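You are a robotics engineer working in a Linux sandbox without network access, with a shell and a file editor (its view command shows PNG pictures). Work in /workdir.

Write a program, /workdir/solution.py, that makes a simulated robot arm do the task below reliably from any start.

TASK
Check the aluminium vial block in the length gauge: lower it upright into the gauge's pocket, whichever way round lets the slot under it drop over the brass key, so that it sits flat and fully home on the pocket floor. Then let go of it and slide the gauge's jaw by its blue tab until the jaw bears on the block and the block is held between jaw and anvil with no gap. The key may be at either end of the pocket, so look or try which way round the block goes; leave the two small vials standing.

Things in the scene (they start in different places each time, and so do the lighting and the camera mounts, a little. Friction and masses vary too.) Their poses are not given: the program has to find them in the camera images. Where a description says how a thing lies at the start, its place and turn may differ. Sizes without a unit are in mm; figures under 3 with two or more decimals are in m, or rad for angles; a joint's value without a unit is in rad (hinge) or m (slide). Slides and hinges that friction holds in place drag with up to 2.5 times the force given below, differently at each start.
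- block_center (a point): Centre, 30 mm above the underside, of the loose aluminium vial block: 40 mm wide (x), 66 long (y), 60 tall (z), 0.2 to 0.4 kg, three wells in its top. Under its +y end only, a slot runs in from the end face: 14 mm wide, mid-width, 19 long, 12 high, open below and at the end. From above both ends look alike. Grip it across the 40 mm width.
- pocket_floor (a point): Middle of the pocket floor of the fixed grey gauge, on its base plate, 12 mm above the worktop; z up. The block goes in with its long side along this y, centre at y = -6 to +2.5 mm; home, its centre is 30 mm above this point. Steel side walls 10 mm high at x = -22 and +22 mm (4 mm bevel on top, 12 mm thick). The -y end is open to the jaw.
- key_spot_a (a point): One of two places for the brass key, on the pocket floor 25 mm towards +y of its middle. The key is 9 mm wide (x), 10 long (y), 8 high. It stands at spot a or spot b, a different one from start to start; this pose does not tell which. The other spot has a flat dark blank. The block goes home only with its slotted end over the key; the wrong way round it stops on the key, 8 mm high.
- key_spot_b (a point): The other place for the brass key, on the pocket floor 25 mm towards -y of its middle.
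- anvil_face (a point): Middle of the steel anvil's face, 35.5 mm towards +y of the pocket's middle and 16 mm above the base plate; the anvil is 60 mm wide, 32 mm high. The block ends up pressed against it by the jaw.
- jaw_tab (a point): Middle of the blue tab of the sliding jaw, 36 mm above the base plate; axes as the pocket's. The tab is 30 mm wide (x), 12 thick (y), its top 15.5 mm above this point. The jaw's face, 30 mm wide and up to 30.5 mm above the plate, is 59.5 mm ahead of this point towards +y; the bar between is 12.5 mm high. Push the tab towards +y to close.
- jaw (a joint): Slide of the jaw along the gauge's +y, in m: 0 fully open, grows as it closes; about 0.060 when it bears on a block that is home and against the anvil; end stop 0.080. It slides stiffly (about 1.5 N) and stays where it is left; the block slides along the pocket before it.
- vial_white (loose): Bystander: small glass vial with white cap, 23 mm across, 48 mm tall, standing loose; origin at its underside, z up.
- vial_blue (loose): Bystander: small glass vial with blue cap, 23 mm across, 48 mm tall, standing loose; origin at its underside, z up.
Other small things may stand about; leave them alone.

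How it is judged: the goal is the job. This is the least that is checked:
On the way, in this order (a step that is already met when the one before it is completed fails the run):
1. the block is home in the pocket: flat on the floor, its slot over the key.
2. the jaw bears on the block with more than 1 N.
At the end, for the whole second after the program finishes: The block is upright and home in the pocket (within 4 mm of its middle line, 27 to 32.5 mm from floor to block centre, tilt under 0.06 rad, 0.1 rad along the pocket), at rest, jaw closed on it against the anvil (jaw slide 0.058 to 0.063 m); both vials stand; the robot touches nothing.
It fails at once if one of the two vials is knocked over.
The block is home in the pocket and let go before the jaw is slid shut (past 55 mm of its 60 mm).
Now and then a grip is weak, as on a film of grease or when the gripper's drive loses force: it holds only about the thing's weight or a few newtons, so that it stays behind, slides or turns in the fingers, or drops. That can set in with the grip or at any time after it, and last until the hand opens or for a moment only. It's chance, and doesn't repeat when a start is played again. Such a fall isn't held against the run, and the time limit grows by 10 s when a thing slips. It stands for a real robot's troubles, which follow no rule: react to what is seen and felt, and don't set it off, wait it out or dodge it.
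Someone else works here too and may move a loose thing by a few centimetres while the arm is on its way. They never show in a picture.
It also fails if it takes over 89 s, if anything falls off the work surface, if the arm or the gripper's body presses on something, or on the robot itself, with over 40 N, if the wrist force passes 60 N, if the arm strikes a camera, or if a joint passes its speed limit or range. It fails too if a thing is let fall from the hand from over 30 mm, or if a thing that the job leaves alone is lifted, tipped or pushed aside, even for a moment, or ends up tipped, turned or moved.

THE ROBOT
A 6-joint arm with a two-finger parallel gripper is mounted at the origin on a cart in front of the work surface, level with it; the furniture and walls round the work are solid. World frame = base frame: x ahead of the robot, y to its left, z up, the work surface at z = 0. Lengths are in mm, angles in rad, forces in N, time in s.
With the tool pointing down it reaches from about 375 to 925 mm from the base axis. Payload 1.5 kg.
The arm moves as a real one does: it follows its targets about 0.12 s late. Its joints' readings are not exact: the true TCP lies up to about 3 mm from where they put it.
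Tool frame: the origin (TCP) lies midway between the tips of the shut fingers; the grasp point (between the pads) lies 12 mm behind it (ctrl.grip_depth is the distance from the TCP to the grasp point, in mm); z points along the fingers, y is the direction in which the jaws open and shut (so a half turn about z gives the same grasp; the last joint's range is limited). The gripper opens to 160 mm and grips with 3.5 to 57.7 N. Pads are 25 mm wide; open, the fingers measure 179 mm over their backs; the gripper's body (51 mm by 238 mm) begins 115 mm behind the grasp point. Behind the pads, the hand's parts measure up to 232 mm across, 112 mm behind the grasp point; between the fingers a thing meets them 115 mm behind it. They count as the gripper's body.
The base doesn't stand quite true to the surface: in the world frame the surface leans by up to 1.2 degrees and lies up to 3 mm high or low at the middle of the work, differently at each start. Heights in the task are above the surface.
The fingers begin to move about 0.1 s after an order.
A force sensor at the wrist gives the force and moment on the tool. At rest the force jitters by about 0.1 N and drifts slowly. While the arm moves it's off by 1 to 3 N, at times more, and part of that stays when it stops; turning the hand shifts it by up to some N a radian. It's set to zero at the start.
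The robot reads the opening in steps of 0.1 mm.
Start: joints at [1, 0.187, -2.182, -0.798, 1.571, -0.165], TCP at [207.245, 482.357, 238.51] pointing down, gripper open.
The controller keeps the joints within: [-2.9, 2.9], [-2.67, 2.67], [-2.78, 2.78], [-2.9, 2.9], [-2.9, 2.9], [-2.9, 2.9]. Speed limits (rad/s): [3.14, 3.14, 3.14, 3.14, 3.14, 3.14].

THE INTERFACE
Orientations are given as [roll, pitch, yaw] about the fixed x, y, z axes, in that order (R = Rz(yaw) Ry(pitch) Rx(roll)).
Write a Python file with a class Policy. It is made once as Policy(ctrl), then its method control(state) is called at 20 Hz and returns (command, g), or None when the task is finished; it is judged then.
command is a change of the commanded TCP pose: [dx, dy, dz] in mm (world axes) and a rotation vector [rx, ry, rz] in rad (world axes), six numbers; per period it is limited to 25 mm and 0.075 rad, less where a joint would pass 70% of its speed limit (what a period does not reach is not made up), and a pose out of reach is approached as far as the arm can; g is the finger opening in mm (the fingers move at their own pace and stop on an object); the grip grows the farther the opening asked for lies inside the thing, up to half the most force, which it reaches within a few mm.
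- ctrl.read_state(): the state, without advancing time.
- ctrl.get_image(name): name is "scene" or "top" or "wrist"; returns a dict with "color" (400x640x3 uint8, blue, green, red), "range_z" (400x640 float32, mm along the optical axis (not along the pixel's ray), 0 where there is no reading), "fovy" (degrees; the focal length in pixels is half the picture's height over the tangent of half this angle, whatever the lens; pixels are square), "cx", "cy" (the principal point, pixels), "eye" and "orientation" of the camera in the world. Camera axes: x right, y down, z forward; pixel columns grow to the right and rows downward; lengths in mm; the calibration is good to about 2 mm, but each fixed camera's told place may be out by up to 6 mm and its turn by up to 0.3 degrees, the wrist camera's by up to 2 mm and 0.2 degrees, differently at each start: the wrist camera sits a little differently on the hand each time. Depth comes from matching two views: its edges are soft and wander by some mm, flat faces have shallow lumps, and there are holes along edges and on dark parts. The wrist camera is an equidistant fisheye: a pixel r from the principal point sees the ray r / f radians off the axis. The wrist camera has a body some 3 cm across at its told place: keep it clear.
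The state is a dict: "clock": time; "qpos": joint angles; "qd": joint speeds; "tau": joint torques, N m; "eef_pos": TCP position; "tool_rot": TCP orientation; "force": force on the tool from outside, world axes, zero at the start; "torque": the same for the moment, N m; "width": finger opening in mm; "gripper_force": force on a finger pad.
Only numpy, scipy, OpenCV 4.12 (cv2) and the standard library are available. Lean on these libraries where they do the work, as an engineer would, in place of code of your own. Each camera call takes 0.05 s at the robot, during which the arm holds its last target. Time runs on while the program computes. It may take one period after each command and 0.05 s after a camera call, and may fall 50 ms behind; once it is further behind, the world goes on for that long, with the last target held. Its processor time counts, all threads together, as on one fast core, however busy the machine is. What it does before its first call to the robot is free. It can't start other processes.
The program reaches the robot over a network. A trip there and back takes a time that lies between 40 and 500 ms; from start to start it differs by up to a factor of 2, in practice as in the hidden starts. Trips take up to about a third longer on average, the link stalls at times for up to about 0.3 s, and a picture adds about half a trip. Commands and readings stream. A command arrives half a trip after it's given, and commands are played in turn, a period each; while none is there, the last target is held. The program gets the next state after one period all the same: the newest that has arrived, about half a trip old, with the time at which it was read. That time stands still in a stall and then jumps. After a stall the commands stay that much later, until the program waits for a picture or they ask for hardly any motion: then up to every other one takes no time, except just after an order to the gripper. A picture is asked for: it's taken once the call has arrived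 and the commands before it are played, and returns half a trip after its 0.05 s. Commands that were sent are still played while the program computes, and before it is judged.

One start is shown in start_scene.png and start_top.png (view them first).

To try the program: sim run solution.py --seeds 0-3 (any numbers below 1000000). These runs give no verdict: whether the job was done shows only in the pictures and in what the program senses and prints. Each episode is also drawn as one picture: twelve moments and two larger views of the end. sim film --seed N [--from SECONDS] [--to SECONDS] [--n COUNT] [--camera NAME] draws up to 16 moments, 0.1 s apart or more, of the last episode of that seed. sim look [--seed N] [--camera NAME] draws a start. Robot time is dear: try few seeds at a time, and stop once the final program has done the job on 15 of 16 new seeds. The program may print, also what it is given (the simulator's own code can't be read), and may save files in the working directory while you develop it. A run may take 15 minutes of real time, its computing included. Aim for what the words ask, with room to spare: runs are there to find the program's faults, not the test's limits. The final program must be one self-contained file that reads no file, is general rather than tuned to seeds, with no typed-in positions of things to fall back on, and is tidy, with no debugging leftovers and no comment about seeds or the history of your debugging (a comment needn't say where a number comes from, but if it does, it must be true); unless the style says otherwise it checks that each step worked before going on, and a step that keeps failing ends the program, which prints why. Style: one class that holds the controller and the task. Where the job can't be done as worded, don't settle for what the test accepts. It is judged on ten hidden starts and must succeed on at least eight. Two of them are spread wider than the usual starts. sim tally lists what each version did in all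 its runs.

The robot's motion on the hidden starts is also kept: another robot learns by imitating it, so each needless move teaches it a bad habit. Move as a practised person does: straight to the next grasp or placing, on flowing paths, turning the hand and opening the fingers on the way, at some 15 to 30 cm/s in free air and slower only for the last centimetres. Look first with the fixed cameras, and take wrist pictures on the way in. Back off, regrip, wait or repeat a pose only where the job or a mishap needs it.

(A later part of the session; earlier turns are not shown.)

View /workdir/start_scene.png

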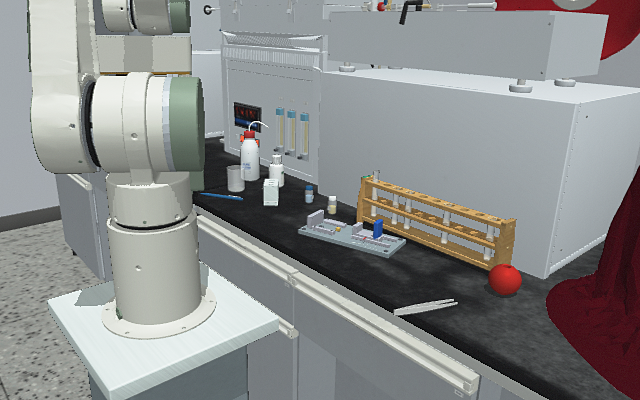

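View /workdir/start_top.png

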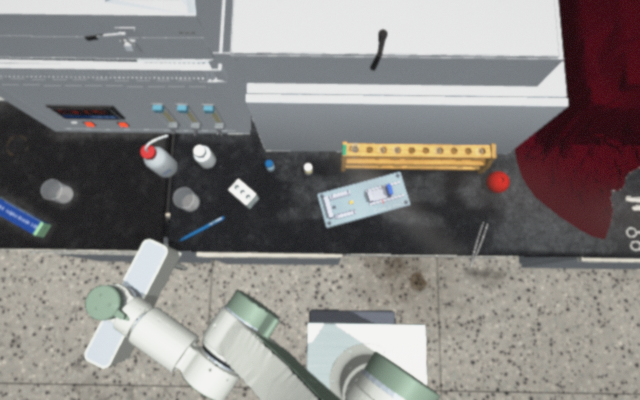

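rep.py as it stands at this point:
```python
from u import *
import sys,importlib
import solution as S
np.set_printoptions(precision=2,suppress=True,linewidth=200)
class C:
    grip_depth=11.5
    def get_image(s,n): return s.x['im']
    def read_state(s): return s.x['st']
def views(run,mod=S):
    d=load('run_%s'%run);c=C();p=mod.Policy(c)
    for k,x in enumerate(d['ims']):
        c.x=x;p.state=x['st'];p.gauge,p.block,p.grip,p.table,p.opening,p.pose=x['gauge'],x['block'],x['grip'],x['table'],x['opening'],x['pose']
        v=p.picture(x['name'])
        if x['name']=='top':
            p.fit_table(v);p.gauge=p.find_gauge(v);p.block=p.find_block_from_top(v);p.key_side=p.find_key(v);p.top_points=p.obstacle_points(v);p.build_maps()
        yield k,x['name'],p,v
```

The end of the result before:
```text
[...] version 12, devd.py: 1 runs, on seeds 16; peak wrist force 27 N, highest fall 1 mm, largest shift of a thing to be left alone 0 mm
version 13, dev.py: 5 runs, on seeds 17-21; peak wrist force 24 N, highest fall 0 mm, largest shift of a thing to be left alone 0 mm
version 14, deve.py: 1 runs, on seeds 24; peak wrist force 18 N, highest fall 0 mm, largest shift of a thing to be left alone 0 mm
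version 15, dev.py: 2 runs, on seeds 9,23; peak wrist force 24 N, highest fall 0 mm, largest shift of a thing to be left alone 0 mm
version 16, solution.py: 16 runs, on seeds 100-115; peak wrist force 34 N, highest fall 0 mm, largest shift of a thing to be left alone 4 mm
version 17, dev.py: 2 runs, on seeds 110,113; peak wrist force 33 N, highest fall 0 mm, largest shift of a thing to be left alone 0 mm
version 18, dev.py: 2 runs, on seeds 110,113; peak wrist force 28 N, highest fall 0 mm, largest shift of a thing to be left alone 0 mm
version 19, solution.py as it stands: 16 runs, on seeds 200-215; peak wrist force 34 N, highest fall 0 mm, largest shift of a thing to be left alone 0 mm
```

```bash
cd /workdir; sed -n 316,660p solution.py
```

```bash
cd /workdir; sed -n 660,960p solution.py; sim tally --help; ls; ls runs* 2>/dev/null | head -50
```

```text
                self.opening = 70.0

        path = self.spline([start, start - 12 * ahead, back, back + [0, 0, 65, 0, 0, 0]])
        yield from self.follow(path, bump=np.inf, on_the_way=open_fingers_off_tab)
        yield from self.wait(1.0, lambda: self.state["width"] > 60)

    def holding(self):
        return self.state["width"] > self.grasp.width - 3

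    def lost_block(self):
        return self.grip is not None and not self.holding()

    def firm(self):
        return self.state["gripper_force"] > FIRM_GRIP

    def sensed_tool(self):
        return self.frame(Rotation.from_euler("xyz", self.state["tool_rot"]).as_matrix(), self.state["eef_pos"])

    def grip_is_sound(self, seat):
        """Whether the block, as it now sits in the fingers, can still be seated."""
        tips = np.linalg.inv(self.grip)[:3, 3]
        return (tips[2] < BLOCK_HALF[2] - 10 and np.linalg.norm(seat[4:]) < 0.65
                and self.reachable(seat) and self.clearance(seat, self.body_points(self.grasp.width)) >= 0)

    # ------------------------------------------------------------------ choosing grasps and poses

    @staticmethod
    def up_face(block):
        """The outward normal, in the block's frame, of the face that is most nearly on top."""
        axis = np.argmax(np.abs(block[2, :3]))
        return np.eye(3)[axis] * np.sign(block[2, axis])

    def grasps(self, across, side, depths, leans=(0, 0.25, -0.25, 0.5, -0.5)):
        """Grasps that close along one of the block's axes and come from the given side.

        Each has the frame of the TCP in the block and a cost for being cramped or shallow.
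        """
        width, reach = 2 * np.abs(across) @ BLOCK_HALF, np.abs(side) @ BLOCK_HALF
        for sign, lean, depth, gap in itertools.product((1, -1), leans, depths, (36, 24, 14)):
            if lean and depth > 40 and side[2] == 1:  # a leaning finger's corner would reach the pocket's wall
                continue
            z = -side * np.cos(lean) + np.cross(across, side) * np.sin(lean)
            rotation = np.column_stack([np.cross(sign * across, z), sign * across, z])
            tips = side * (reach - depth) + self.ctrl.grip_depth * (z + side)
            yield SimpleNamespace(frame=self.frame(rotation, tips), width=width, opening=width + gap, depth=depth,
                                  cost=(36 - gap) / 30 + (depths[0] - depth) / 25, spot=None)

    def width_grasps(self):
        return self.grasps(X, Z, (41, 33, 24))

    def end_grasps(self):
        return self.grasps(Y, Z, (23,))

    def tipping_grasps(self, up, new_up):
        """Grasps over the edge between two faces, with which the block can be given a quarter turn."""
        side = (up + new_up) / np.sqrt(2)
        for grasp in self.grasps(np.cross(up, new_up), side, (np.abs(side) @ BLOCK_HALF + 3,), (0, 0.15, -0.15)):
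            grasp.cost += 1.5 * (grasp.frame[:3, 0] @ up > 0)  # from the low side the camera can check for the wells
            yield grasp

    def choose_grasp(self):
        """Grip across the width for the pocket; if that cannot be done, first move the block so that it can."""
        up = self.up_face(self.block)
        if up[2] == 1:
            grasp = self.best_grasp(self.width_grasps())
            if grasp is None and self.pocket_has_room():
                grasp = self.plan_move(self.end_grasps(), Z, self.width_grasps())
            grasp = grasp or self.best_grasp(self.end_grasps())
        else:
            new_up = Z if up[2] == 0 else Y
            grasp = self.plan_move(self.tipping_grasps(up, new_up), new_up, self.width_grasps() if up[2] == 0 else [])
            flat = [option for axis in (X, Y, Z) if axis @ up == 0 for option in self.grasps(axis, up, (25,))]
            grasp = grasp or self.plan_move(flat, up, self.tipping_grasps(up, new_up))
        if grasp is None:
            raise RuntimeError("the hand has no room to grip the block and seat it")
        return grasp

    def plan_move(self, grasps, up, next_grasps):
        """A grasp and a spot to put the block, with that face up, so that one of the next grasps is open."""
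        next_grasps = [grasp for grasp in next_grasps if grasp.cost == 0]
        options = [(self.pick_cost(grasp), self.pick_clearance(self.block, grasp), grasp) for grasp in grasps]
        options = [(cost + 0.3 * max(0, 12 - room), grasp) for cost, room, grasp in options if room >= 4]
        for _, grasp in sorted(options, key=lambda option: option[0])[:6]:
            grasp.spot = self.free_spot(self.block, np.linalg.inv(grasp.frame), up, next_grasps)
            if grasp.spot is not None:
                return grasp
        return None

    def best_grasp(self, grasps):
        """The quickest grasp that leaves the hand room both at the block and at the pocket."""
        ends = (1, -1) if abs(self.slot_evidence) < 1 else (np.sign(self.slot_evidence) * self.key_side,)
        options = []
        for grasp in grasps:
            start = self.pose_of(self.block @ grasp.frame)
            seats = [self.pose_of(self.seat_frame(end) @ grasp.frame) for end in ends]
            turn = np.mean([abs(seat[3] - start[3]) + 2 * np.linalg.norm(seat[4:]) for seat in seats])
            options.append((self.pick_cost(grasp) + turn / 1.4, grasp, seats))
        best, best_cost = None, np.inf
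        for cost, grasp, seats in sorted(options, key=lambda option: option[0]):
            if cost >= best_cost:
                break
            at_pocket = max(self.seat_clearance(seat, grasp) for seat in seats)
            at_block = self.pick_clearance(self.block, grasp) if at_pocket >= 2 else -1
            cost += 0.2 * max(0, 10 - at_pocket) + 0.3 * max(0, 12 - at_block)
            if at_block >= 4 and cost < best_cost:
                best, best_cost = grasp, cost
        return best

    def pick_cost(self, grasp):
        pose = self.pose_of(self.block @ grasp.frame)
        return grasp.cost + np.linalg.norm((pose - self.pose)[3:]) / 1.4 + 2 * np.linalg.norm(pose[4:])

    def pick_clearance(self, block, grasp):
        pose = self.pose_of(block @ grasp.frame)
        return self.clearance(pose, self.hand_points(grasp.opening)) if self.reachable(pose) else -1

    def seat_clearance(self, seat, grasp):
        return self.clearance(seat, self.body_points(grasp.width + 20)) if self.reachable(seat) else -1

    def pocket_has_room(self):
        return any(self.seat_clearance(self.pose_of(self.seat_frame(1) @ grasp.frame), grasp) >= 2
                   for grasp in self.width_grasps())

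    def free_spot(self, block, grip, up, next_grasps=()):
        """The nearest free place to put the held block with that face up; the block's frame there, or None."""
        level = Rotation.align_vectors([Z], [block[:3, :3] @ up])[0].as_matrix() @ block[:3, :3]
        moves = self.grid(np.arange(-160, 61, 20), np.arange(-200, 301, 25), np.arange(-3, 5) * np.pi / 4)
        moves = moves[np.argsort(np.hypot(moves[:, 0], moves[:, 1]) + 80 * np.abs(moves[:, 2]), kind="stable")]
        centres = block[:3, 3] + moves * [1, 1, 0]
        centres[:, 2] = self.table_z(centres) + np.abs(up) @ BLOCK_HALF
        turns = self.table_frame(centres[0], 0, 0)[:3, :3] @ Rotation.from_euler("z", moves[:, 2:]).as_matrix()
        spots = self.frame(turns @ level, centres)
        spots = spots[(centres[:, 0] > self.table_edge + 55) & ~self.over_gauge(centres, 45)]
        width = 2 * np.abs(grip[1, :3]) @ BLOCK_HALF
        carried = np.vstack([self.hand_points(width + 20), self.to_world(grip, self.block_points())])
        for batch in np.array_split(spots, len(spots) // 60 + 1):
            for spot in batch[self.clearances(batch @ np.linalg.inv(grip), carried) >= 12]:
                if self.reachable(self.pose_of(spot @ np.linalg.inv(grip))) and (
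                        not next_grasps or any(self.pick_clearance(spot, grasp) >= 16 for grasp in next_grasps)):
                    return spot
        return None

    def seat_frame(self, end):
        """Where the block belongs; end is +1 when its +y end is to face the anvil."""
        return self.gauge @ self.frame(np.diag([end, end, 1.0]), [0, SEAT_Y, BLOCK_HALF[2]])

    def seat_pose(self, end):
        return self.pose_of(self.seat_frame(end) @ np.linalg.inv(self.grip))

    def pocket_hover(self, end):
        """The pose above the pocket for a last look, leant just enough to show an end of the plate."""
        seat = self.seat_pose(end)
        body = self.body_points(self.state["width"])
        if not self.reachable(seat) or self.clearance(seat, body) < 0:
            return None
        ends = self.to_world(self.gauge, np.array([[0, PLATE_LOW[1] - 12, 0], [0, PLATE_HIGH[1] + 12, 0]]))
        for lean in (0, 0.04, 0.08, 0.12, 0):  # if no small lean will do, the key spot serves instead
            hover = seat + [0, 0, ANVIL_HEIGHT + 10 + BLOCK_HALF[1] * lean, 0, 0, lean]
            _, down, depth = self.to_local(self.frame_of(hover) @ self.camera_in_hand, ends).T
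            if np.any((down < 0) & (np.arctan2(-down, depth) < WRIST_HALF_VIEW)):
                break
        return self.backed_off(hover, body, 14)

    def backed_off(self, pose, points, wanted):
        """The pose, drawn towards the robot as far as it takes to have the wanted clearance."""
        for shift in np.arange(0.0, 160, 5):
            option = pose - [shift, 0, 0, 0, 0, 0]
            if self.reachable(option) and self.clearance(option, points) >= wanted:
                return option
        return pose

    def push_poses(self, first_y, last_y):
        """Hand poses at both ends of the jaw's stroke, leant about the stroke where the wall is close."""
        best, best_cost = None, np.inf
        for turn, lean in itertools.product((np.pi / 2, -np.pi / 2), (0, 0.1, -0.1, 0.2, -0.2, 0.35, -0.35)):
            rotation = Rotation.from_euler("YZX", [lean, turn, np.pi]).as_matrix()
            poses = [self.pose_of(self.gauge @ self.frame(rotation, [0, y, PUSH_HEIGHT])) for y in (first_y, last_y)]
            room = min(self.clearance(pose, self.body_points(0)) for pose in poses)
            cost = abs(poses[0][3] - self.pose[3]) + abs(lean) + 0.1 * max(0, 14 - room)
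            if room >= 2 and all(map(self.reachable, poses)) and cost < best_cost:
                best, best_cost = poses, cost
        if best is None:
            raise RuntimeError("the hand has no room to push the tab")
        return best

    # ------------------------------------------------------------------ paths and motion

    @staticmethod
    def spline(controls, samples=200):
        """A smooth path of poses that runs along the given corners and rounds them."""
        controls = np.array(controls)
        degree = min(2, len(controls) - 1)
        knots = np.r_[np.zeros(degree), np.linspace(0, 1, len(controls) - degree + 1), np.ones(degree)]
        return BSpline(knots, controls, degree)(np.linspace(0, 1, samples))

    def drop_path(self, goal, height):
        """Line up above the goal and come straight down on it from the given height."""
        room = self.pose[2] - goal[2]
        above = [goal + [0, 0, z, 0, 0, 0] for z in (min(height + 10, 0.95 * room), min(height - 10, 0.8 * room))]
        return self.spline([self.pose, *above, goal])

    def route(self, goal, rise=0.0, sink=0.0, tail=()):
        """The quickest of a family of arcs to the goal that keeps the hand and its load clear of things."""
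        start = self.pose
        up = np.array([0, 0, 1.0, 0, 0, 0])
        lift = [start + up * rise] if rise else []
        land = [goal + up * sink] if sink else []
        options = []
        corner = 60 / max(np.hypot(*(goal - start)[:2]), 300)
        corners = (corner, 1 - corner)
        cruise = min(start[2] + rise, goal[2] + sink) if self.grip is None else max(start[2] + rise, goal[2])
        for extra, bulge, turns in itertools.product((0, 8, 22, 45, 80, 130), (0, 30, 60, 100, 150),
                                                     (corners, (0, 1), (0, 0.5), (0.5, 1))):
            middle = [start + (goal - start) * share for share in corners]
            for pose, share in zip(middle, turns):
                pose[0] = max(pose[0] - bulge, min(self.table_edge + 55, pose[0]))
                pose[2] = max(pose[2], cruise + extra) if extra or rise else pose[2]
                pose[3:] = start[3:] + (goal - start)[3:] * share
            controls = [start] + lift + middle + land + [goal]
            path = self.spline(controls, 32)
            options.append((self.step_lengths(path).sum() / SPEED + extra / 200, path, controls))
        width = self.state["width"] if self.grip is not None else max(self.opening, 40)
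        points = self.hand_points(width)
        if self.grip is not None:
            points = np.vstack([points, self.to_world(self.grip, self.block_points())])
        best, best_cost = None, np.inf
        for cost, path, controls in sorted(options, key=lambda option: option[0]):
            if cost >= best_cost - 0.1:
                break
            cost += self.path_risk(path, points)
            if cost < best_cost:
                best, best_cost = controls, cost
        return self.spline(best + list(tail))

    def path_risk(self, path, points):
        """A cost, in seconds, for passing close to things or to the arm's limits."""
        frames = self.frame_of(path)
        room, risk = self.clearances(frames, points), np.sum(~self.reachable(path))
        if self.grip is None:
            beside = np.abs(self.to_local(self.block, self.to_world(frames, points))) - BLOCK_HALF
            room = np.minimum(room, beside.max(axis=2).min(axis=1) + 5)
        else:
            load = self.to_world(frames @ self.grip, self.block_points())
            room = np.minimum(room, (load[..., 2] - self.table_z(load)).min(axis=1))
            tall = self.maps[3][self.cells(load)] > 30  # rather go round things than over them
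            risk += 0.4 * np.any(tall & ~self.over_gauge(load, 25))
        travelled = np.r_[0, np.cumsum(self.step_lengths(path))]
        wanted = np.minimum(room[0] + 0.3 * travelled, room[-1] + 0.3 * (travelled[-1] - travelled)).clip(max=14)
        return risk + 0.004 * np.sum(np.maximum(0, wanted - room) ** 2) + np.sum(room < np.minimum(wanted, 3) - 1)

    def step_lengths(self, path):
        """Each step as a length, by whichever takes longest: shifting TCP or wrist, turning, or the last joint."""
        frames = self.frame_of(path)
        wrist = frames[:, :3, 3] - WRIST_TO_TCP * frames[:, :3, 2]
        last_joint = path[:, 3] - self.base_angle(frames)[0]
        parts = (path[:, :3], wrist, path[:, 3:] * MM_PER_RAD * [1, 1.8, 1.8], last_joint[:, None] * 0.8 * MM_PER_RAD)
        return np.max([np.linalg.norm(np.diff(part, axis=0), axis=1) for part in parts], axis=0)

    def timed(self, path, slow, end_speed):
        """One pose per period along the path, within the limits on speed and acceleration."""
        path = path[np.r_[True, self.step_lengths(path) > 1e-6]]
        if len(path) < 3:
            return path
        steps = self.step_lengths(path)
        travelled = np.r_[0, np.cumsum(steps)]
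        tangents = np.diff(path[:, :3], axis=0) / steps[:, None]
        bend = np.linalg.norm(np.diff(tangents, axis=0), axis=1) / (0.5 * (steps[1:] + steps[:-1]))
        limit = np.r_[0, np.minimum(SPEED, np.sqrt(1.5 * ACCELERATION / (bend + 1e-9))), end_speed]
        if slow is not None:
            limit = np.where(travelled[-1] - travelled <= slow[0], np.minimum(limit, slow[1]), limit)
        gain = 2 * ACCELERATION * travelled
        forward = np.minimum.accumulate(limit ** 2 - gain) + gain
        backward = np.minimum.accumulate((limit ** 2 + gain)[::-1])[::-1] - gain
        speed = np.sqrt(np.maximum(np.minimum(forward, backward), 0))
        times = np.r_[0, np.cumsum(2 * steps / (speed[1:] + speed[:-1] + 1e-9))]
        ticks = np.linspace(0, times[-1], int(np.ceil(times[-1] / PERIOD)) + 1)[1:]
        return np.column_stack([np.interp(ticks, times, column) for column in path.T])

    def step_to(self, pose):
        """The command that moves the target to the pose."""
        turn = self.frame_of(pose)[:3, :3] @ self.frame_of(self.pose)[:3, :3].T
        command = np.r_[pose[:3] - self.pose[:3], Rotation.from_matrix(turn).as_rotvec()]
        self.pose = pose.copy()
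        return command

    def follow(self, path, slow=None, stop=None, end_speed=0.0, bump=BUMP_FORCE, on_the_way=None):
        """Run along the path; slow is (distance, speed) for its last part.

        Returns False if it ended early: on a bump, on losing the grasp, or because stop() said so.
        """
        rest = self.state["force"].copy()
        step = np.zeros(6)
        for pose in self.timed(path, slow, end_speed):
            if np.linalg.norm(self.state["force"] - rest) > bump:
                yield from self.ease_off()
                return False
            if self.lost_block() or (stop is not None and stop()):
                if np.hypot(*step[:2]) > 5:  # brake rather than jerk
                    for share in (0.6, 0.3):
                        yield self.step_to(self.pose + share * step)
                return False
            if on_the_way is not None:
                on_the_way()
            step = pose - self.pose
            yield self.step_to(pose)
        return True

    def creep(self, velocity, distance, stop):
        for _ in range(int(distance / (np.linalg.norm(velocity) * PERIOD))):
            if stop():
                return
            yield self.step_to(self.pose + np.r_[velocity * PERIOD, 0, 0, 0])

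    def ease_off(self, axes=1.0):
        """Bring the target back to where the hand was held up, so that it stops pressing."""
        back = (self.state["eef_pos"] - self.pose[:3]) * axes
        count = int(np.linalg.norm(back) / 20) + 1
        for _ in range(count):
            yield self.step_to(self.pose + np.r_[back / count, 0, 0, 0])

    def wait(self, seconds, until):
        for _ in range(int(seconds / PERIOD)):
            if until():
                return
            yield np.zeros(6)

    # ------------------------------------------------------------------ frames and reach

    @staticmethod
    def frame(rotation, origin):
        result = np.zeros(np.shape(rotation)[:-2] + (4, 4))
        result[..., :3, :3], result[..., :3, 3], result[..., 3, 3] = rotation, origin, 1
        return result

    @staticmethod
    def to_world(frame, points):
        origin = frame[..., None, :3, 3] if frame.ndim > 2 else frame[:3, 3]
        return points @ np.swapaxes(frame[..., :3, :3], -1, -2) + origin

    @staticmethod
    def to_local(frame, points):
        return (points - frame[:3, 3]) @ frame[:3, :3]

    def frame_of(self, pose):
        zero = np.zeros_like(pose[..., 0])
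```

```text
        zero = np.zeros_like(pose[..., 0])
        lean = Rotation.from_rotvec(np.stack([pose[..., 4], pose[..., 5], zero], -1))
        down = Rotation.from_euler("xyz", np.stack([zero + np.pi, zero, pose[..., 3]], -1))
        return self.frame((down * lean).as_matrix(), pose[..., :3])

    def pose_of(self, frame):
        down = -frame[2, :3]  # the world's -z, seen from the hand
        axis = np.cross(down, [0, 0, 1.0])
        lean = axis * np.arccos(np.clip(down[2], -1, 1)) / max(np.linalg.norm(axis), 1e-9)
        upright = frame[:3, :3] @ Rotation.from_rotvec(-lean).as_matrix()
        base = self.base_angle(frame)[0]
        yaw = base + (np.arctan2(upright[1, 0], upright[0, 0]) - base + np.pi) % (2 * np.pi) - np.pi
        return np.r_[frame[:3, 3], yaw, lean[:2]]

    @staticmethod
    def base_angle(frame):
        """The first joint's angle and the wrist's distance from the base axis."""
        wrist = frame[..., :2, 3] - WRIST_TO_TCP * frame[..., :2, 2]
        radius = np.maximum(np.linalg.norm(wrist, axis=-1), SHOULDER_OFFSET)
        return np.arctan2(wrist[..., 1], wrist[..., 0]) - np.arcsin(SHOULDER_OFFSET / radius), radius

    def reachable(self, pose):
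        base, radius = self.base_angle(self.frame_of(pose))
        return (radius > MIN_WRIST_RADIUS) & (np.abs(pose[..., 3] - base) < MAX_LAST_JOINT)

    def table_z(self, points):
        return points[..., 0] * self.table[0] + points[..., 1] * self.table[1] + self.table[2]

    def table_frame(self, centre, heading, height):
        """A frame parallel to the worktop, with its x axis at the heading."""
        lean = Rotation.from_rotvec([self.table[1], -self.table[0], 0])
        origin = np.r_[centre[:2], self.table_z(np.asarray(centre)) + height]
        return self.frame((lean * Rotation.from_euler("z", heading)).as_matrix(), origin)

    def over_gauge(self, points, margin=0.0):
        local = self.to_local(self.gauge, points)[..., :2]
        return np.all((local > PLATE_LOW - margin) & (local < PLATE_HIGH + margin), axis=-1)

    # ------------------------------------------------------------------ obstacles

    @staticmethod
    def grid(xs, ys, zs):
        return np.stack(np.meshgrid(xs, ys, zs), -1).reshape(-1, 3).astype(float)

    def block_points(self):
        points = self.grid(np.linspace(-1, 1, 4), np.linspace(-1, 1, 6), np.linspace(-1, 1, 5))
        return points[np.abs(points).max(axis=1) == 1] * BLOCK_HALF

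    def body_points(self, opening):
        """The undersides of the finger carriages, the body, the camera and the wrist, in the tool frame."""
        carriage = min(116, opening / 2 + 55)
        angles = np.linspace(0, 2 * np.pi, 16, endpoint=False)
        ring = np.column_stack([np.cos(angles), np.sin(angles), np.zeros(16)])
        camera = self.camera_in_hand[:3, 3]
        return np.vstack([
            self.grid([-18, 0, 18], np.linspace(-carriage, carriage, 15), [-104]),
            self.grid(np.linspace(-25.5, 25.5, 4), np.linspace(-119, 119, 21), [-126]),
            self.grid([-25.5, 25.5], np.linspace(-119, 119, 7), [-170, -210]),
            ring * 24 + camera + [0, 0, 22], ring * 24 + camera - [0, 0, 22],
            ring * 48 - [0, 0, 215], ring * 48 - [0, 0, 330]])

    def hand_points(self, opening):
        sides = np.outer([-1, 1], opening / 2 + np.array([0, 5, 11])).ravel()
        fingers = self.grid(np.linspace(-PAD_HALF_WIDTH, PAD_HALF_WIDTH, 4), sides, [0, -45])
        return np.vstack([fingers, self.body_points(opening)])

    @staticmethod
    def cells(points):
        index = ((points[..., :2] - MAP_ORIGIN) / MAP_CELL + 0.5).astype(int)
        return np.clip(index[..., 0], 0, MAP_SHAPE[0] - 1), np.clip(index[..., 1], 0, MAP_SHAPE[1] - 1)

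    def obstacle_points(self, view):
        """(x, y, height) of what stands on the worktop, apart from the block and the robot."""
        stride = 2 if view.fisheye else 1
        points, height, depth = (a[::stride, ::stride] for a in (view.points, view.height, view.depth))
        kernel = np.ones((3, 3), np.uint8)
        jump = cv2.morphologyEx(np.ascontiguousarray(depth), cv2.MORPH_GRADIENT, kernel)
        robot = view.hand[::stride, ::stride] if view.fisheye else (points[..., 0] < self.table_edge) & (height > 40)
        keep = (height > 4) & (depth < 700) & (jump < 30) if view.fisheye else (height > 8) & (jump < 90)
        keep &= ~cv2.dilate(robot.astype(np.uint8), kernel, iterations=2 if view.fisheye else 5).astype(bool)
        points, height = points[keep], height[keep]
        on_block = np.all(np.abs(self.to_local(self.block, points)) < BLOCK_HALF + (9 if view.fisheye else 16), axis=1)
        return np.column_stack([points[:, :2], height])[~on_block & (points[:, 0] > self.table_edge)]

    def update_obstacles(self, view):
        """Replace what the wrist camera can see now by what it does see."""
        hidden = cv2.dilate(view.hand.astype(np.uint8), np.ones((9, 9), np.uint8)).astype(bool)
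        seen_depth = np.where(hidden | (view.depth > 700), 0, view.depth).astype(np.float32)

        def unseen(points):
            world = points + np.outer(self.table_z(points), [0, 0, 1])
            depth = self.to_local(view.frame, world)[:, 2]
            column, row = np.round(self.project(view, world)).astype(int).T
            inside = (depth > 50) & (column >= 0) & (column < 640) & (row >= 0) & (row < 400)
            inside[inside] = seen_depth[row[inside], column[inside]] > depth[inside] - 15
            return points[~inside]

        self.top_points = unseen(self.top_points)
        self.wrist_points = np.vstack([unseen(self.wrist_points), self.obstacle_points(view)])
        self.build_maps()

    def build_maps(self):
        """Height maps of the obstacles, grown by each of the margins."""
        heights = np.full(MAP_SHAPE, -99.0, np.float32)
        for points in (self.top_points, self.wrist_points):
            np.maximum.at(heights, self.cells(points), points[:, 2].astype(np.float32))
        self.maps = []
        for index, margin in enumerate(MARGINS):
            shape = cv2.MORPH_RECT if index % 2 else cv2.MORPH_CROSS
            heights = cv2.dilate(heights, cv2.getStructuringElement(shape, (3, 3)))
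            self.maps.append(heights + np.float32(0.7 * margin))

    def clearances(self, frames, points):
        """For each hand frame, how far the points stay from obstacles; -1 if they all but touch."""
        world = self.to_world(frames, points)
        owner = np.repeat(np.arange(len(frames)), len(points))
        world = world.reshape(-1, 3)
        (rows, columns), height = self.cells(world), world[:, 2] - self.table_z(world)
        room = np.full(len(frames), MARGINS[-1])
        for grown, smaller in zip(self.maps[::-1], np.r_[MARGINS[-2::-1], -1]):
            close = height < grown[rows, columns]
            rows, columns, height, owner = rows[close], columns[close], height[close], owner[close]
            room[owner] = smaller
        return room

    def clearance(self, pose, points):
        return self.clearances(self.frame_of(pose[None]), points)[0]

    # ------------------------------------------------------------------ pictures

    def picture(self, name):
        image = self.ctrl.get_image(name)
        self.state = self.ctrl.read_state()
        view = SimpleNamespace(fisheye=name == "wrist", color=image["color"],
                               focal=200 / np.tan(np.radians(image["fovy"]) / 2),
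                               centre=np.array([image["cx"], image["cy"]]))
        view.frame = self.frame(Rotation.from_euler("xyz", image["orientation"]).as_matrix(), image["eye"])
        view.gray = cv2.cvtColor(view.color, cv2.COLOR_BGR2GRAY).astype(np.float32)
        view.depth = cv2.medianBlur(image["range_z"], 3)
        if name not in self.rays:
            flat = (np.stack(np.meshgrid(np.arange(640), np.arange(400)), -1) - view.centre) / view.focal
            if view.fisheye:
                angle = np.maximum(np.linalg.norm(flat, axis=-1, keepdims=True), 1e-9)
                flat *= np.tan(angle) / angle
            self.rays[name] = np.dstack([flat, np.ones((400, 640))]).astype(np.float32)
        view.rays = self.rays[name]
        local = view.rays * np.where(view.depth > 0, view.depth, np.float32(np.nan))[..., None]
        view.points = cv2.transform(local, view.frame[:3])
        view.hand = np.zeros((400, 640), bool)
        if view.fisheye:
            if self.camera_in_hand is None:
                self.camera_in_hand = np.linalg.inv(self.sensed_tool()) @ view.frame
            view.tool = view.frame @ np.linalg.inv(self.camera_in_hand)
            x, y, z = cv2.split(cv2.transform(local, self.camera_in_hand[:3]))
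            narrow, wide = sorted((self.state["width"] / 2, self.opening / 2))
            narrow = self.state["width"] / 2 if self.grip is not None else narrow
            fingers = (np.abs(x) < 22) & (np.abs(y) < wide + 22) & (z < 8)
            body = (np.abs(x) < 35) & (np.abs(y) < 125) & (z < -85)
            view.hand = body | (fingers & (np.abs(y) > narrow - 7))  # allows for the camera's error
            view.surely_hand = body | (fingers & (np.abs(y) > narrow + 2))
        if self.table is not None:
            view.height = view.points[..., 2] - self.table_z(view.points).astype(np.float32)
        return view

    def project(self, view, points):
        local = self.to_local(view.frame, points)
        if not view.fisheye:
            return view.centre + view.focal * local[..., :2] / local[..., 2:]
        radius = np.maximum(np.linalg.norm(local[..., :2], axis=-1, keepdims=True), 1e-9)
        return view.centre + view.focal * np.arctan2(radius, local[..., 2:]) * local[..., :2] / radius

    @staticmethod
    def sample(image, pixels):
        """Interpolated values at (column, row) positions; NaN outside the picture."""
        return ndimage.map_coordinates(image, [pixels[..., 1], pixels[..., 0]], order=1, cval=np.nan)

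    def on_plane(self, view, mask, origin, normal):
        """Where the rays of the masked pixels meet a plane."""
        rays, eye = view.rays[mask] @ view.frame[:3, :3].T, view.frame[:3, 3]
        return eye + rays * ((origin - eye) @ normal / (rays @ normal))[:, None]

    def fit_table(self, view):
        points = view.points[::3, ::3].reshape(-1, 3).astype(float)
        if view.fisheye:
            points = points[(np.abs(points[:, 2] - self.table_z(points)) < 20) & (points[:, 0] > self.table_edge + 10)
                            & (np.linalg.norm(points[:, :2] - view.tool[:2, 3], axis=1) < 250)]
            points = points[~self.over_gauge(points, 15)]
        else:  # the worktop lies ahead of the cart
            radius = np.linalg.norm(points[:, :2], axis=1)
            points = points[(np.abs(points[:, 2]) < 30) & (points[:, 0] > 280) & (radius < 750)]
        if len(points) > 500:
            design, near = np.column_stack([points[:, :2], np.ones(len(points))]), slice(None)
            for tolerance in (8, 5, 3, 2, 2) if view.fisheye else (10, 6, 4, 4, 4):
                self.table = np.linalg.lstsq(design[near], points[near, 2], rcond=None)[0]
                near = np.abs(design @ self.table - points[:, 2]) < tolerance
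            if not view.fisheye:
                self.table_edge = np.percentile(points[near, 0], 0.5)
        if self.table is None:
            raise RuntimeError("the top camera does not show the worktop")
        view.height = view.points[..., 2] - self.table_z(view.points).astype(np.float32)

    def fit_outline(self, view, frame, low, high, reaches):
        """Shift and turn a frame in its plane until the rectangle low..high lies on a bright face's outline.

        Searches wider than 4 mm use the step in depth, narrower ones the step in brightness.
        Returns the frame and how many mm of outline were found along its x and its y.
        """
        spacing, spots, normals = 2.0, [], []
        for axis, (bound, sign) in itertools.product((0, 1), ((low, -1), (high, 1))):
            run = np.arange(low[1 - axis] + 3, high[1 - axis] - 2, spacing)
            spot, normal = np.zeros((2, len(run), 3))
            spot[:, axis], spot[:, 1 - axis], normal[:, axis] = bound[axis], run, sign
            spots.append(spot)
            normals.append(normal)
        spots, normals = np.vstack(spots), np.vstack(normals)
        middle = np.r_[(low + high) / 2, 0]
        design = np.column_stack([normals[:, :2], np.cross(spots - middle, normals)[:, 2] / 50])
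        above = cv2.transform(view.points, np.linalg.inv(frame)[2:3])
        brightness = np.sqrt(view.gray) / 5
        found = np.zeros(2)
        for reach in reaches:
            def across(image, offsets):
                probes = spots[:, None] + normals[:, None] * offsets[..., None]
                return self.sample(image, self.project(view, self.to_world(frame, probes)))

            offsets = np.linspace(-reach - 1, reach + 1, 41)
            profile = np.clip(across(above, offsets), -8, -2) / 6 if reach > 4 else across(brightness, offsets)
            fall = -ndimage.gaussian_filter1d(profile, 1.5, axis=1, order=1) / (offsets[1] - offsets[0])
            fall = np.nan_to_num(fall)
            peak = np.argmax(fall, axis=1)
            weights = np.maximum(fall - 0.6 * fall.max(axis=1, keepdims=True), 0) + 1e-12
            weights *= np.abs(np.arange(41) - peak[:, None]) < 8
            edge = weights @ offsets / weights.sum(axis=1)
            good = (fall.max(axis=1) > 0.05) & (peak > 1) & (peak < 39)
            if view.fisheye:
                eye = self.to_local(frame, view.frame[:3, 3])
                slant = np.maximum(np.sum((eye - spots) * normals, axis=1), 0) / eye[2]
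                if reach > 4:  # where a side face is in view, the step in depth lies 5 mm down that face
                    edge -= 5 * slant
                inner, outer = across(above, np.column_stack([edge - 4, edge + 4 + 5 * slant])).T
                good &= (np.abs(inner) < 4) & ~(outer > -4)
            if good.sum() < 10:
                return frame, np.zeros(2)
            change, trust = np.zeros(3), good.astype(float)
            for scale in np.maximum(reach * np.array([0.8, 0.5, 0.3, 0.2, 0.2]), 1.5):
                change = np.linalg.solve((design.T * trust) @ design + 0.1 * np.eye(3), (design.T * trust) @ edge)
                trust = good / (1 + ((edge - design @ change) / scale) ** 2) ** 2
            found = spacing * trust @ np.abs(normals[:, [1, 0]])
            turn = Rotation.from_euler("z", change[2] / 50).as_matrix()
            frame = frame @ self.frame(turn, middle - turn @ middle + np.r_[change[:2], 0])
        return frame, found

    # ------------------------------------------------------------------ the gauge

    @staticmethod
    def blue_mask(view):
        return cv2.inRange(cv2.cvtColor(view.color, cv2.COLOR_BGR2HSV), (100, 130, 50), (125, 255, 255)) > 0

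    def find_gauge(self, view):
        """Try the plate in every direction about each tall blue thing, and fit the one that matches."""
        labels, count = ndimage.label(self.blue_mask(view) & (view.height > 25) & (view.height < 85))
        plate = ((view.gray > 90) & (view.height > 4) & (view.height < 50)).astype(np.float32)
        inner = np.vstack([self.grid([-44, 44], np.linspace(-178, 55, 12), [0]),
                           self.grid([-25, 0, 25], [-178, 55], [0])])
        outer = inner + 12 * np.column_stack([np.sign(inner[:, 0]) * (np.abs(inner[:, 0]) > 40),
                                              np.sign(inner[:, 1]) * (np.abs(inner[:, 0]) < 40), inner[:, 2]])
        headings, slides = np.arange(0, 2 * np.pi, 0.04), np.arange(TAB_OPEN_Y, TAB_SHUT_Y, 5)
        turns = Rotation.from_euler("z", headings[:, None]).as_matrix()
        best, best_score = None, 0.6
        for label in range(1, count + 1):
            mask = labels == label
            if not 15 < mask.sum() < 250:
                continue
            tab = self.table_frame(np.nanmedian(view.points[mask], axis=0), 0, PLATE_HEIGHT)
            for slide in slides:
                frames = tab @ self.frame(turns, turns[:, :, 1] * -slide)
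                on, off = (self.sample(plate, self.project(view, self.to_world(frames, p))) for p in (inner, outer))
                scores = np.nan_to_num(on - off).mean(axis=1)
                if scores.max() > best_score:
                    best, best_score = frames[scores.argmax()], scores.max()
        if best is None:
            return None
        gauge = self.fit_outline(view, best, PLATE_LOW, PLATE_HIGH, (4, 4, 4, 3))[0]
        self.tab_y = self.find_tab(view, gauge)
        return gauge if self.tab_y is not None else None

    def find_tab(self, view, gauge):
        """The tab's place along the gauge, from the blue points of its top; None unless it shows whole."""
        points = self.to_local(gauge, view.points[self.blue_mask(view)])
        x, y, z = points.T
        on_top = (np.abs(x) < 20) & (y > TAB_OPEN_Y - 25) & (y < TAB_SHUT_Y + 25)
        on_top &= np.abs(z - TAB_TOP) < (3 if view.fisheye else 18)
        if on_top.sum() < 10:
            return None
        low, high = np.percentile(y[on_top], [3, 97])
        return (low + high) / 2 if high - low > 8.5 or not view.fisheye else None

    def find_key(self, view):
        yellow = cv2.cvtColor(view.color, cv2.COLOR_BGR2LAB)[..., 2].astype(np.float32)
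        patch = self.grid([-4, 0, 4], [-4, 0, 4], [KEY_HEIGHT])
        a, b = (self.sample(yellow, self.project(view, self.to_world(self.gauge, patch + [0, y, 0]))).mean()
usage: sim tally [-h] [program]

positional arguments:
  program

options:
  -h, --help  show this help message and exit
cap.py
data
dev.py
devd.py
deve.py
devw.py
drop.txt
ed.py
ends.txt
m.png
m1.png
m2.png
pics
plot.py
proto.py
rep.py
sdbg.py
show.py
solution.py
start_scene.png
start_top.png
t1.py
t2.py
t3.py
t4.py
t5.py
t6.py
t7.py
t8.py
t9.py
u.py
wrap.txt
wrong.txt
```

```bash
cd /workdir; cat solution.py wrap.txt > dev.py; sim run dev.py --seeds 205-205; sim run dev.py --seeds 214-214; ls pics | head -80; grep -l "seed 10[0-9]" /tmp/bash_jobs.*/*/stdout | head
```

```text
seed 205: ran (4.63 s, 0.42 s of it while the program computed)
  peaks (forces smoothed over 0.04 s; joint_speed as a share of its limit): {'wrist_N': 4.24, 'joint_speed': 0.19}; upsets: ['vial_block was moved 21 mm at 2.2 s']
  printed:
       slot 0.0   slot 8.00.8 grasp [550.07 421.38  34.78   0.1    0.     0.01] 40.0 54.0 24 False room 14.0
       found [56. 76.]    slot 8.03.1 look True dB [ -6.16 -17.95   1.74] dG [2.34 5.42 1.22] in gauge [  4.25 498.51  18.  ] up [0. 0. 1.] yaw -1.341 tilt 0.000
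    Giving up: the hand has no room to grip the block and seat it
    run 32366 compute [0.55, 0.29]
seed 205 drawn, picture: /workdir/pics/film_87_205.png
1 run
seed 214: ran (7.47 s, 0.72 s of it while the program computed)
  peaks (forces smoothed over 0.04 s; joint_speed as a share of its limit): {'wrist_N': 2.24, 'joint_speed': 0.39}; upsets: ['vial_block was moved 24 mm at 2.2 s']
  printed:
       slot -0.6   slot -8.00.8 grasp [570.13 335.36  44.2    2.08  -0.02  -0.5 ] 40.0 64.0 24 False room 14.0
       found [ 63. 220.]    slot -8.03.2 look True dB [ 14.07 -14.67  -5.1 ] dG [ 2.55  4.74 -5.62] in gauge [212.03 235.28  17.99] up [0. 0. 1.] yaw -0.321 tilt 0.000
    3.2 grasp [586.14 328.42  40.21   0.56   0.01   0.52] 66.0 80.0 23 True room 4.0
       found [0. 0.]    slot 0.05.9 look True dB [0.06 1.24 0.86] dG [0.   0.   1.32] in gauge [212.36 236.45  18.  ] up [0. 0. 1.] yaw -0.316 tilt 0.000
    Giving up: the hand has no room to grip the block and seat it
    run 53513 compute [0.42, 0.22, 0.24]
seed 214 drawn, picture: /workdir/pics/film_88_214.png
1 run
film_25_6.png
film_27_6.png
film_27_7.png
film_29_7.png
film_29_8.png
film_31_22.png
film_31_23.png
film_35_10.png
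film_35_11.png
film_35_12.png
film_35_9.png
film_36_13.png
film_37_14.png
film_38_15.png
film_39_16.png
film_40_14.png
film_41_15.png
film_42_16.png
film_47_17.png
film_47_18.png
film_47_19.png
film_47_20.png
film_47_21.png
film_48_24.png
film_49_9.png
film_50_23.png
film_54_100.png
film_54_101.png
film_54_102.png
film_54_103.png
film_58_104.png
film_58_105.png
film_58_106.png
film_58_107.png
film_62_108.png
film_62_109.png
film_62_110.png
film_62_111.png
film_66_112.png
film_66_113.png
film_66_114.png
film_66_115.png
film_67_110.png
film_68_113.png
film_69_110.png
film_70_113.png
film_74_200.png
film_74_201.png
film_74_202.png
film_74_203.png
film_78_204.png
film_78_205.png
film_78_206.png
film_78_207.png
film_82_208.png
film_82_209.png
film_82_210.png
film_82_211.png
film_86_212.png
film_86_213.png
film_86_214.png
film_86_215.png
film_87_205.png
film_88_214.png
look_1.png
look_2.png
look_3.png
look_4.png
look_5.png
look_6.png
look_7.png
look_8.png
```

```bash
cd /workdir; cat > t10.py <<'E'
from rep import *
T=[]
for r in sys.argv[1:]:
  for k,n,p,v in views(r):
    if n=='wrist' and k>2:
        p.tab_y=-140;p.picture=lambda n,v=v:v;ok=p.look_at_block();del p.picture
        I=v.color.copy()
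        print(r,k,'block',p.block[:3,3],'yaw',np.arctan2(p.block[1,0],p.block[0,0]),'gauge',p.gauge[:3,3],np.arctan2(p.gauge[1,0],p.gauge[0,0]))
        H=p.maps[0]; c=p.cells(p.block[:3,3]); W=H[c[0]-100:c[0]+100,c[1]-100:c[1]+100]
        M=cv2.resize(hm(W[::-1,::-1],-10,200),(400,400),interpolation=0)
        q=p.to_world(p.block,np.array([[-20,-33,0],[20,-33,0],[20,33,0],[-20,33,0.]]))-p.block[:3,3]
        cv2.polylines(M,[np.c_[200-q[:,1],200-q[:,0]].astype(np.int32)],True,(255,255,255))
        T.append(np.hstack([I,M]))
        for nm,gs in (('w',p.width_grasps()),('e',p.end_grasps())):
            print(nm,[(int(p.pick_clearance(p.block,g)),bool(p.reachable(p.pose_of(p.block@g.frame)))) for g in gs if g.opening==g.width+14])
cv2.imwrite('m.png',np.vstack(T))
E
python t10.py 32366 53513; grep -l "seed 10[0-9]" -r /tmp/bash_jobs.*/ 2>/dev/null| head
```

View /workdir/m.png

```text
32366 3 block [543.97 403.44  30.52] yaw 1.6211475285564376 gauge [450.81 -86.2    9.84] -0.1796025034778938
w [(-1, True), (-1, True), (-1, True), (-1, True), (-1, True), (-1, True), (-1, True), (-1, True), (-1, True), (-1, True), (-1, True), (-1, True), (-1, True), (-1, True), (-1, True), (-1, True), (-1, True), (-1, True), (-1, True), (-1, True), (-1, True), (-1, True)]
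e [(-1, True), (-1, True), (-1, True), (-1, True), (2, True), (-1, True), (-1, True), (-1, True), (-1, True), (2, True)]
53513 3 block [581.56 325.58  31.72] yaw 0.5660445647802864 gauge [433.08  46.21   8.36] 0.24478469567135996
w [(-1, True), (-1, True), (-1, True), (-1, True), (-1, True), (-1, True), (-1, True), (-1, True), (-1, True), (-1, True), (-1, True), (-1, True), (-1, True), (-1, True), (-1, True), (-1, True), (-1, True), (-1, True), (-1, True), (-1, True), (-1, True), (-1, True)]
e [(-1, False), (-1, False), (-1, False), (-1, False), (-1, False), (-1, True), (-1, True), (-1, True), (4, True), (-1, True)]
53513 4 block [581.63 326.82  32.58] yaw 0.5602535066358848 gauge [433.08  46.21   9.68] 0.24472479677815467
w [(-1, True), (-1, True), (-1, True), (-1, True), (-1, True), (-1, True), (-1, True), (-1, True), (-1, True), (-1, True), (-1, True), (-1, True), (-1, True), (-1, True), (-1, True), (-1, True), (-1, True), (-1, True), (-1, True), (-1, True), (-1, True), (-1, True)]
e [(-1, False), (-1, False), (-1, False), (-1, False), (-1, False), (-1, True), (-1, True), (-1, True), (2, True), (-1, True)]
```

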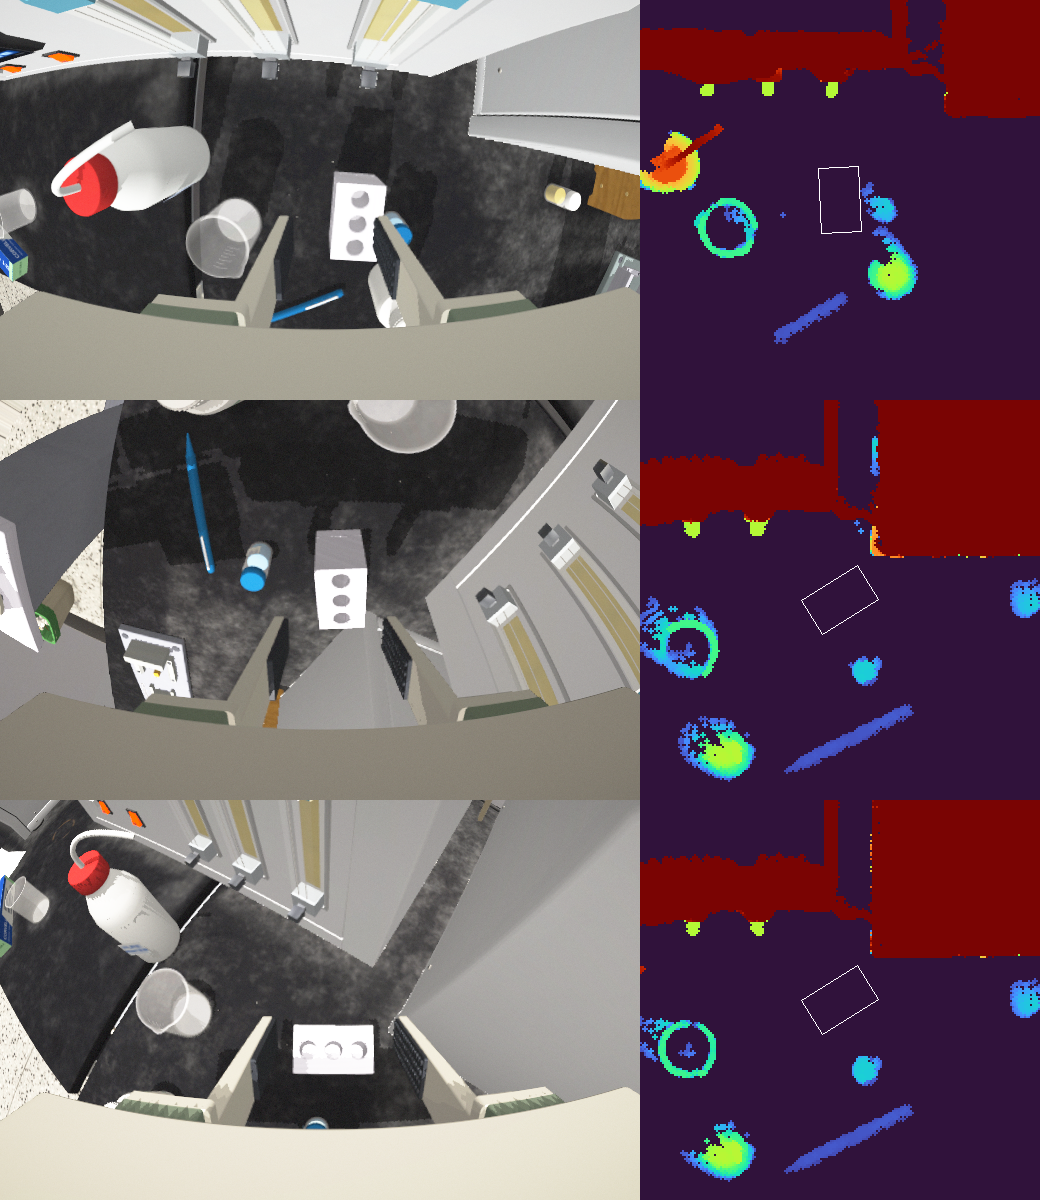

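```bash
cd /workdir; cat > t11.py <<'E'
from rep import *
from types import SimpleNamespace as N
import itertools
X,Y,Z=np.eye(3)
for r in sys.argv[1:]:
  for k,n,p,v in views(r):
    if n=='wrist' and k>2:
        p.tab_y=-140;p.picture=lambda n,v=v:v;ok=p.look_at_block();del p.picture
        print(r,k,p.block[:3,3])
        for ac,sh in ((X,(-22,-11,0,11,22)),(Y,(-10,0,10))):
          for depth in (24,16):
            for s in sh:
              row=[]
              for g in p.grasps(ac,Z,(depth,),(-1,-.75,-.5,-.25,0,.25,.5,.75,1)):
                if g.opening!=g.width+14: continue
                g.frame[:3,3]+=s*np.cross(ac,Z); row.append(int(p.pick_clearance(p.block,g)))
              print(ac,depth,'%4d'%s,' '.join('%3d'%x if x>0 else '  .' for x in row))
        if r=='32366':
          for nm,P in (('top',p.top_points),('wr',p.wrist_points)):
            m=(abs(P[:,1]-403)<40)&(P[:,0]>620); Q=P[m]
            for h in range(0,400,30):
              q=Q[(Q[:,2]>h)&(Q[:,2]<h+30)]
              if len(q): print(nm,h,len(q),np.percentile(q[:,0],[0,10,50]))
print(p.camera_in_hand)
E
python t11.py 32366 53513
```

```text
32366 3 [543.97 403.44  30.52]
[1. 0. 0.] 24  -22   .   .   .   .   .   .   .   .   .   .   .   .   .   .   .   .   .   .
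[1. 0. 0.] 24  -11   .   .   .   .   .   .   .   .   .   .   .   .   .   .   .   .   .   .
[1. 0. 0.] 24    0   .   .   .   .   .   .   .   .   .   .   .   .   .   .   .   .   .   .
[1. 0. 0.] 24   11   .   .   .   .   .   2   6   6   .   .   .   .   .   .   2   6   6   .
[1. 0. 0.] 24   22   .   .   .   .  10  12  16  12   .   .   .   .   .   .  12  16  12   .
[1. 0. 0.] 16  -22   .   .   .   .   .   .   2   2   .   .   .   .   .   .   .   2   2   .
[1. 0. 0.] 16  -11   .   .   .   .   .   .   .   .   .   .   .   .   .   .   .   .   .   .
[1. 0. 0.] 16    0   .   .   .   .   .   .   .   .   .   .   .   .   .   .   .   .   .   .
[1. 0. 0.] 16   11   .   .   .   .   .   2   6  10   .   .   .   .   .   .   2   6  10   .
[1. 0. 0.] 16   22   .   .   .   .  10  12  16  16   .   .   .   .   .   .  12  16  16   .
[0. 1. 0.] 24  -10   .   .   2   .   .   2   .   .   .   .   .   2   .   .   2   .   .   .
[0. 1. 0.] 24    0   .   2   2   .   .   .   .   .   .   .   2   2   .   .   .   .   .   .
[0. 1. 0.] 24   10   .   2   2   2   .   .   .   .   .   .   2   2   2   .   .   .   .   .
[0. 1. 0.] 16  -10   .   .   2   .   .   2   .   .   .   .   .   2   .   .   2   .   .   .
[0. 1. 0.] 16    0   .   2   2   .   .   .   .   .   .   .   2   2   .   .   .   .   .   .
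[0. 1. 0.] 16   10   .   2   2   2   .   .   .   .   .   .   2   2   2   .   .   .   .   .
top 0 51 [679.82 683.14 685.01]
top 30 58 [674.56 680.89 684.19]
top 60 60 [667.84 673.18 683.56]
top 90 95 [668.64 671.18 682.55]
top 120 68 [672.56 673.51 681.23]
top 150 67 [671.78 672.35 679.8 ]
top 180 98 [666.09 669.15 681.48]
top 210 235 [665.75 668.15 680.88]
top 240 166 [678.82 679.84 683.02]
top 270 178 [677.48 679.07 682.55]
top 300 161 [677.34 679.77 681.48]
top 330 189 [676.38 677.73 679.  ]
top 360 246 [674.99 676.9  678.65]
top 390 395 [677.07 679.44 681.42]
wr 0 44 [678.65 679.31 680.24]
wr 30 108 [678.7  679.22 679.92]
wr 60 137 [676.87 678.33 679.62]
wr 90 354 [648.48 657.36 678.37]
wr 120 499 [664.36 665.12 678.45]
wr 150 692 [664.1  664.93 677.89]
wr 180 723 [663.54 664.69 665.38]
wr 210 86 [662.98 663.27 663.72]
53513 3 [581.56 325.58  31.72]
[1. 0. 0.] 24  -22   .   .   .   .   .   .  18  18   .   .   .   .   .   .   .  18  18   .
[1. 0. 0.] 24  -11   .   .   .   .   .   .   6  18   6   .   .   .   .   .   .   6  18   6
[1. 0. 0.] 24    0   .   .   .   .   .   .   .  18  14   .   .   .   .   .   .   .  18  14
[1. 0. 0.] 24   11   .   .   .   .   .   .   .  12  10   .   .   .   .   .   .   .  12  10
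[1. 0. 0.] 24   22   .   .   .   .   .   .   .   2   4   .   .   .   .   .   .   .   2  12
[1. 0. 0.] 16  -22   .   .   .   .   .   .  18  18   2   .   .   .   .   .   .  18  18   2
[1. 0. 0.] 16  -11   .   .   .   .   .   .   6  18   8   .   .   .   .   .   .   6  18   8
[1. 0. 0.] 16    0   .   .   .   .   .   .   .  18  16   .   .   .   .   .   .   .  18  16
[1. 0. 0.] 16   11   .   .   .   .   .   .   .  12  14   .   .   .   .   .   .   .  12  14
[1. 0. 0.] 16   22   .   .   .   .   .   .   .   2   8   .   .   .   .   .   .   .   2  12
[0. 1. 0.] 24  -10   .   .   .   .   .   .   .   .   .   .   .   .   .   .   .  12  12  12
[0. 1. 0.] 24    0   .   .   .   .   .   .   .   .   .   .   .   .   .   .   .   4   2   4
[0. 1. 0.] 24   10   .   .   .   .   .   .   .   .   .   .   .   .   .   .   .   .   2   2
[0. 1. 0.] 16  -10   .   .   .   .   .   .   .   .   .   .   .   .   .   .   .  12  12  12
[0. 1. 0.] 16    0   .   .   .   .   .   .   .   .   .   .   .   .   .   .   .   4   2   4
[0. 1. 0.] 16   10   .   .   .   .   .   .   .   .   .   .   .   .   .   .   .   .   2   2
53513 4 [581.63 326.82  32.58]
[1. 0. 0.] 24  -22   .   .   .   .   .   .  18  10   .   .   .   .   .   .   .  18  10   .
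[1. 0. 0.] 24  -11   .   .   .   .   .   .   8   8   2   .   .   .   .   .   .   8   8   2
[1. 0. 0.] 24    0   .   .   .   .   .   .   .  10   6   .   .   .   .   .   .   .  10  10
[1. 0. 0.] 24   11   .   .   .   .   .   .   .  10   2   .   .   .   .   .   .   .  10   8
[1. 0. 0.] 24   22   .   .   .   .   .   .   .   2   .   .   .   .   .   .   .   .   2   8
[1. 0. 0.] 16  -22   .   .   .   .   .   .  18  10   .   .   .   .   .   .   .  18  10   .
[1. 0. 0.] 16  -11   .   .   .   .   .   .   8   8   2   .   .   .   .   .   .   8   8   2
[1. 0. 0.] 16    0   .   .   .   .   .   .   .  10  10   .   .   .   .   .   .   .  10  10
[1. 0. 0.] 16   11   .   .   .   .   .   .   .  10   4   .   .   .   .   .   .   .  10   8
[1. 0. 0.] 16   22   .   .   .   .   .   .   .   2   4   .   .   .   .   .   .   .   2   8
[0. 1. 0.] 24  -10   .   .   .   .   .   .   .   .   .   .   .   .   .   .   .  10  10  10
[0. 1. 0.] 24    0   .   .   .   .   .   .   .   .   .   .   .   .   .   .   .   2   2   2
[0. 1. 0.] 24   10   .   .   .   .   .   .   .   .   .   .   .   .   .   .   .   2   2   2
[0. 1. 0.] 16  -10   .   .   .   .   .   .   .   .   .   .   .   .   .   .   .  10  10  10
[0. 1. 0.] 16    0   .   .   .   .   .   .   .   .   .   .   .   .   .   .   .   2   2   2
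[0. 1. 0.] 16   10   .   .   .   .   .   .   .   .   .   .   .   .   .   .   .   2   2   2
[[  -0.     -0.97   -0.24   74.68]
 [   1.     -0.     -0.     -7.49]
 [   0.     -0.24    0.97 -198.21]
 [   0.      0.      0.      1.  ]]
```

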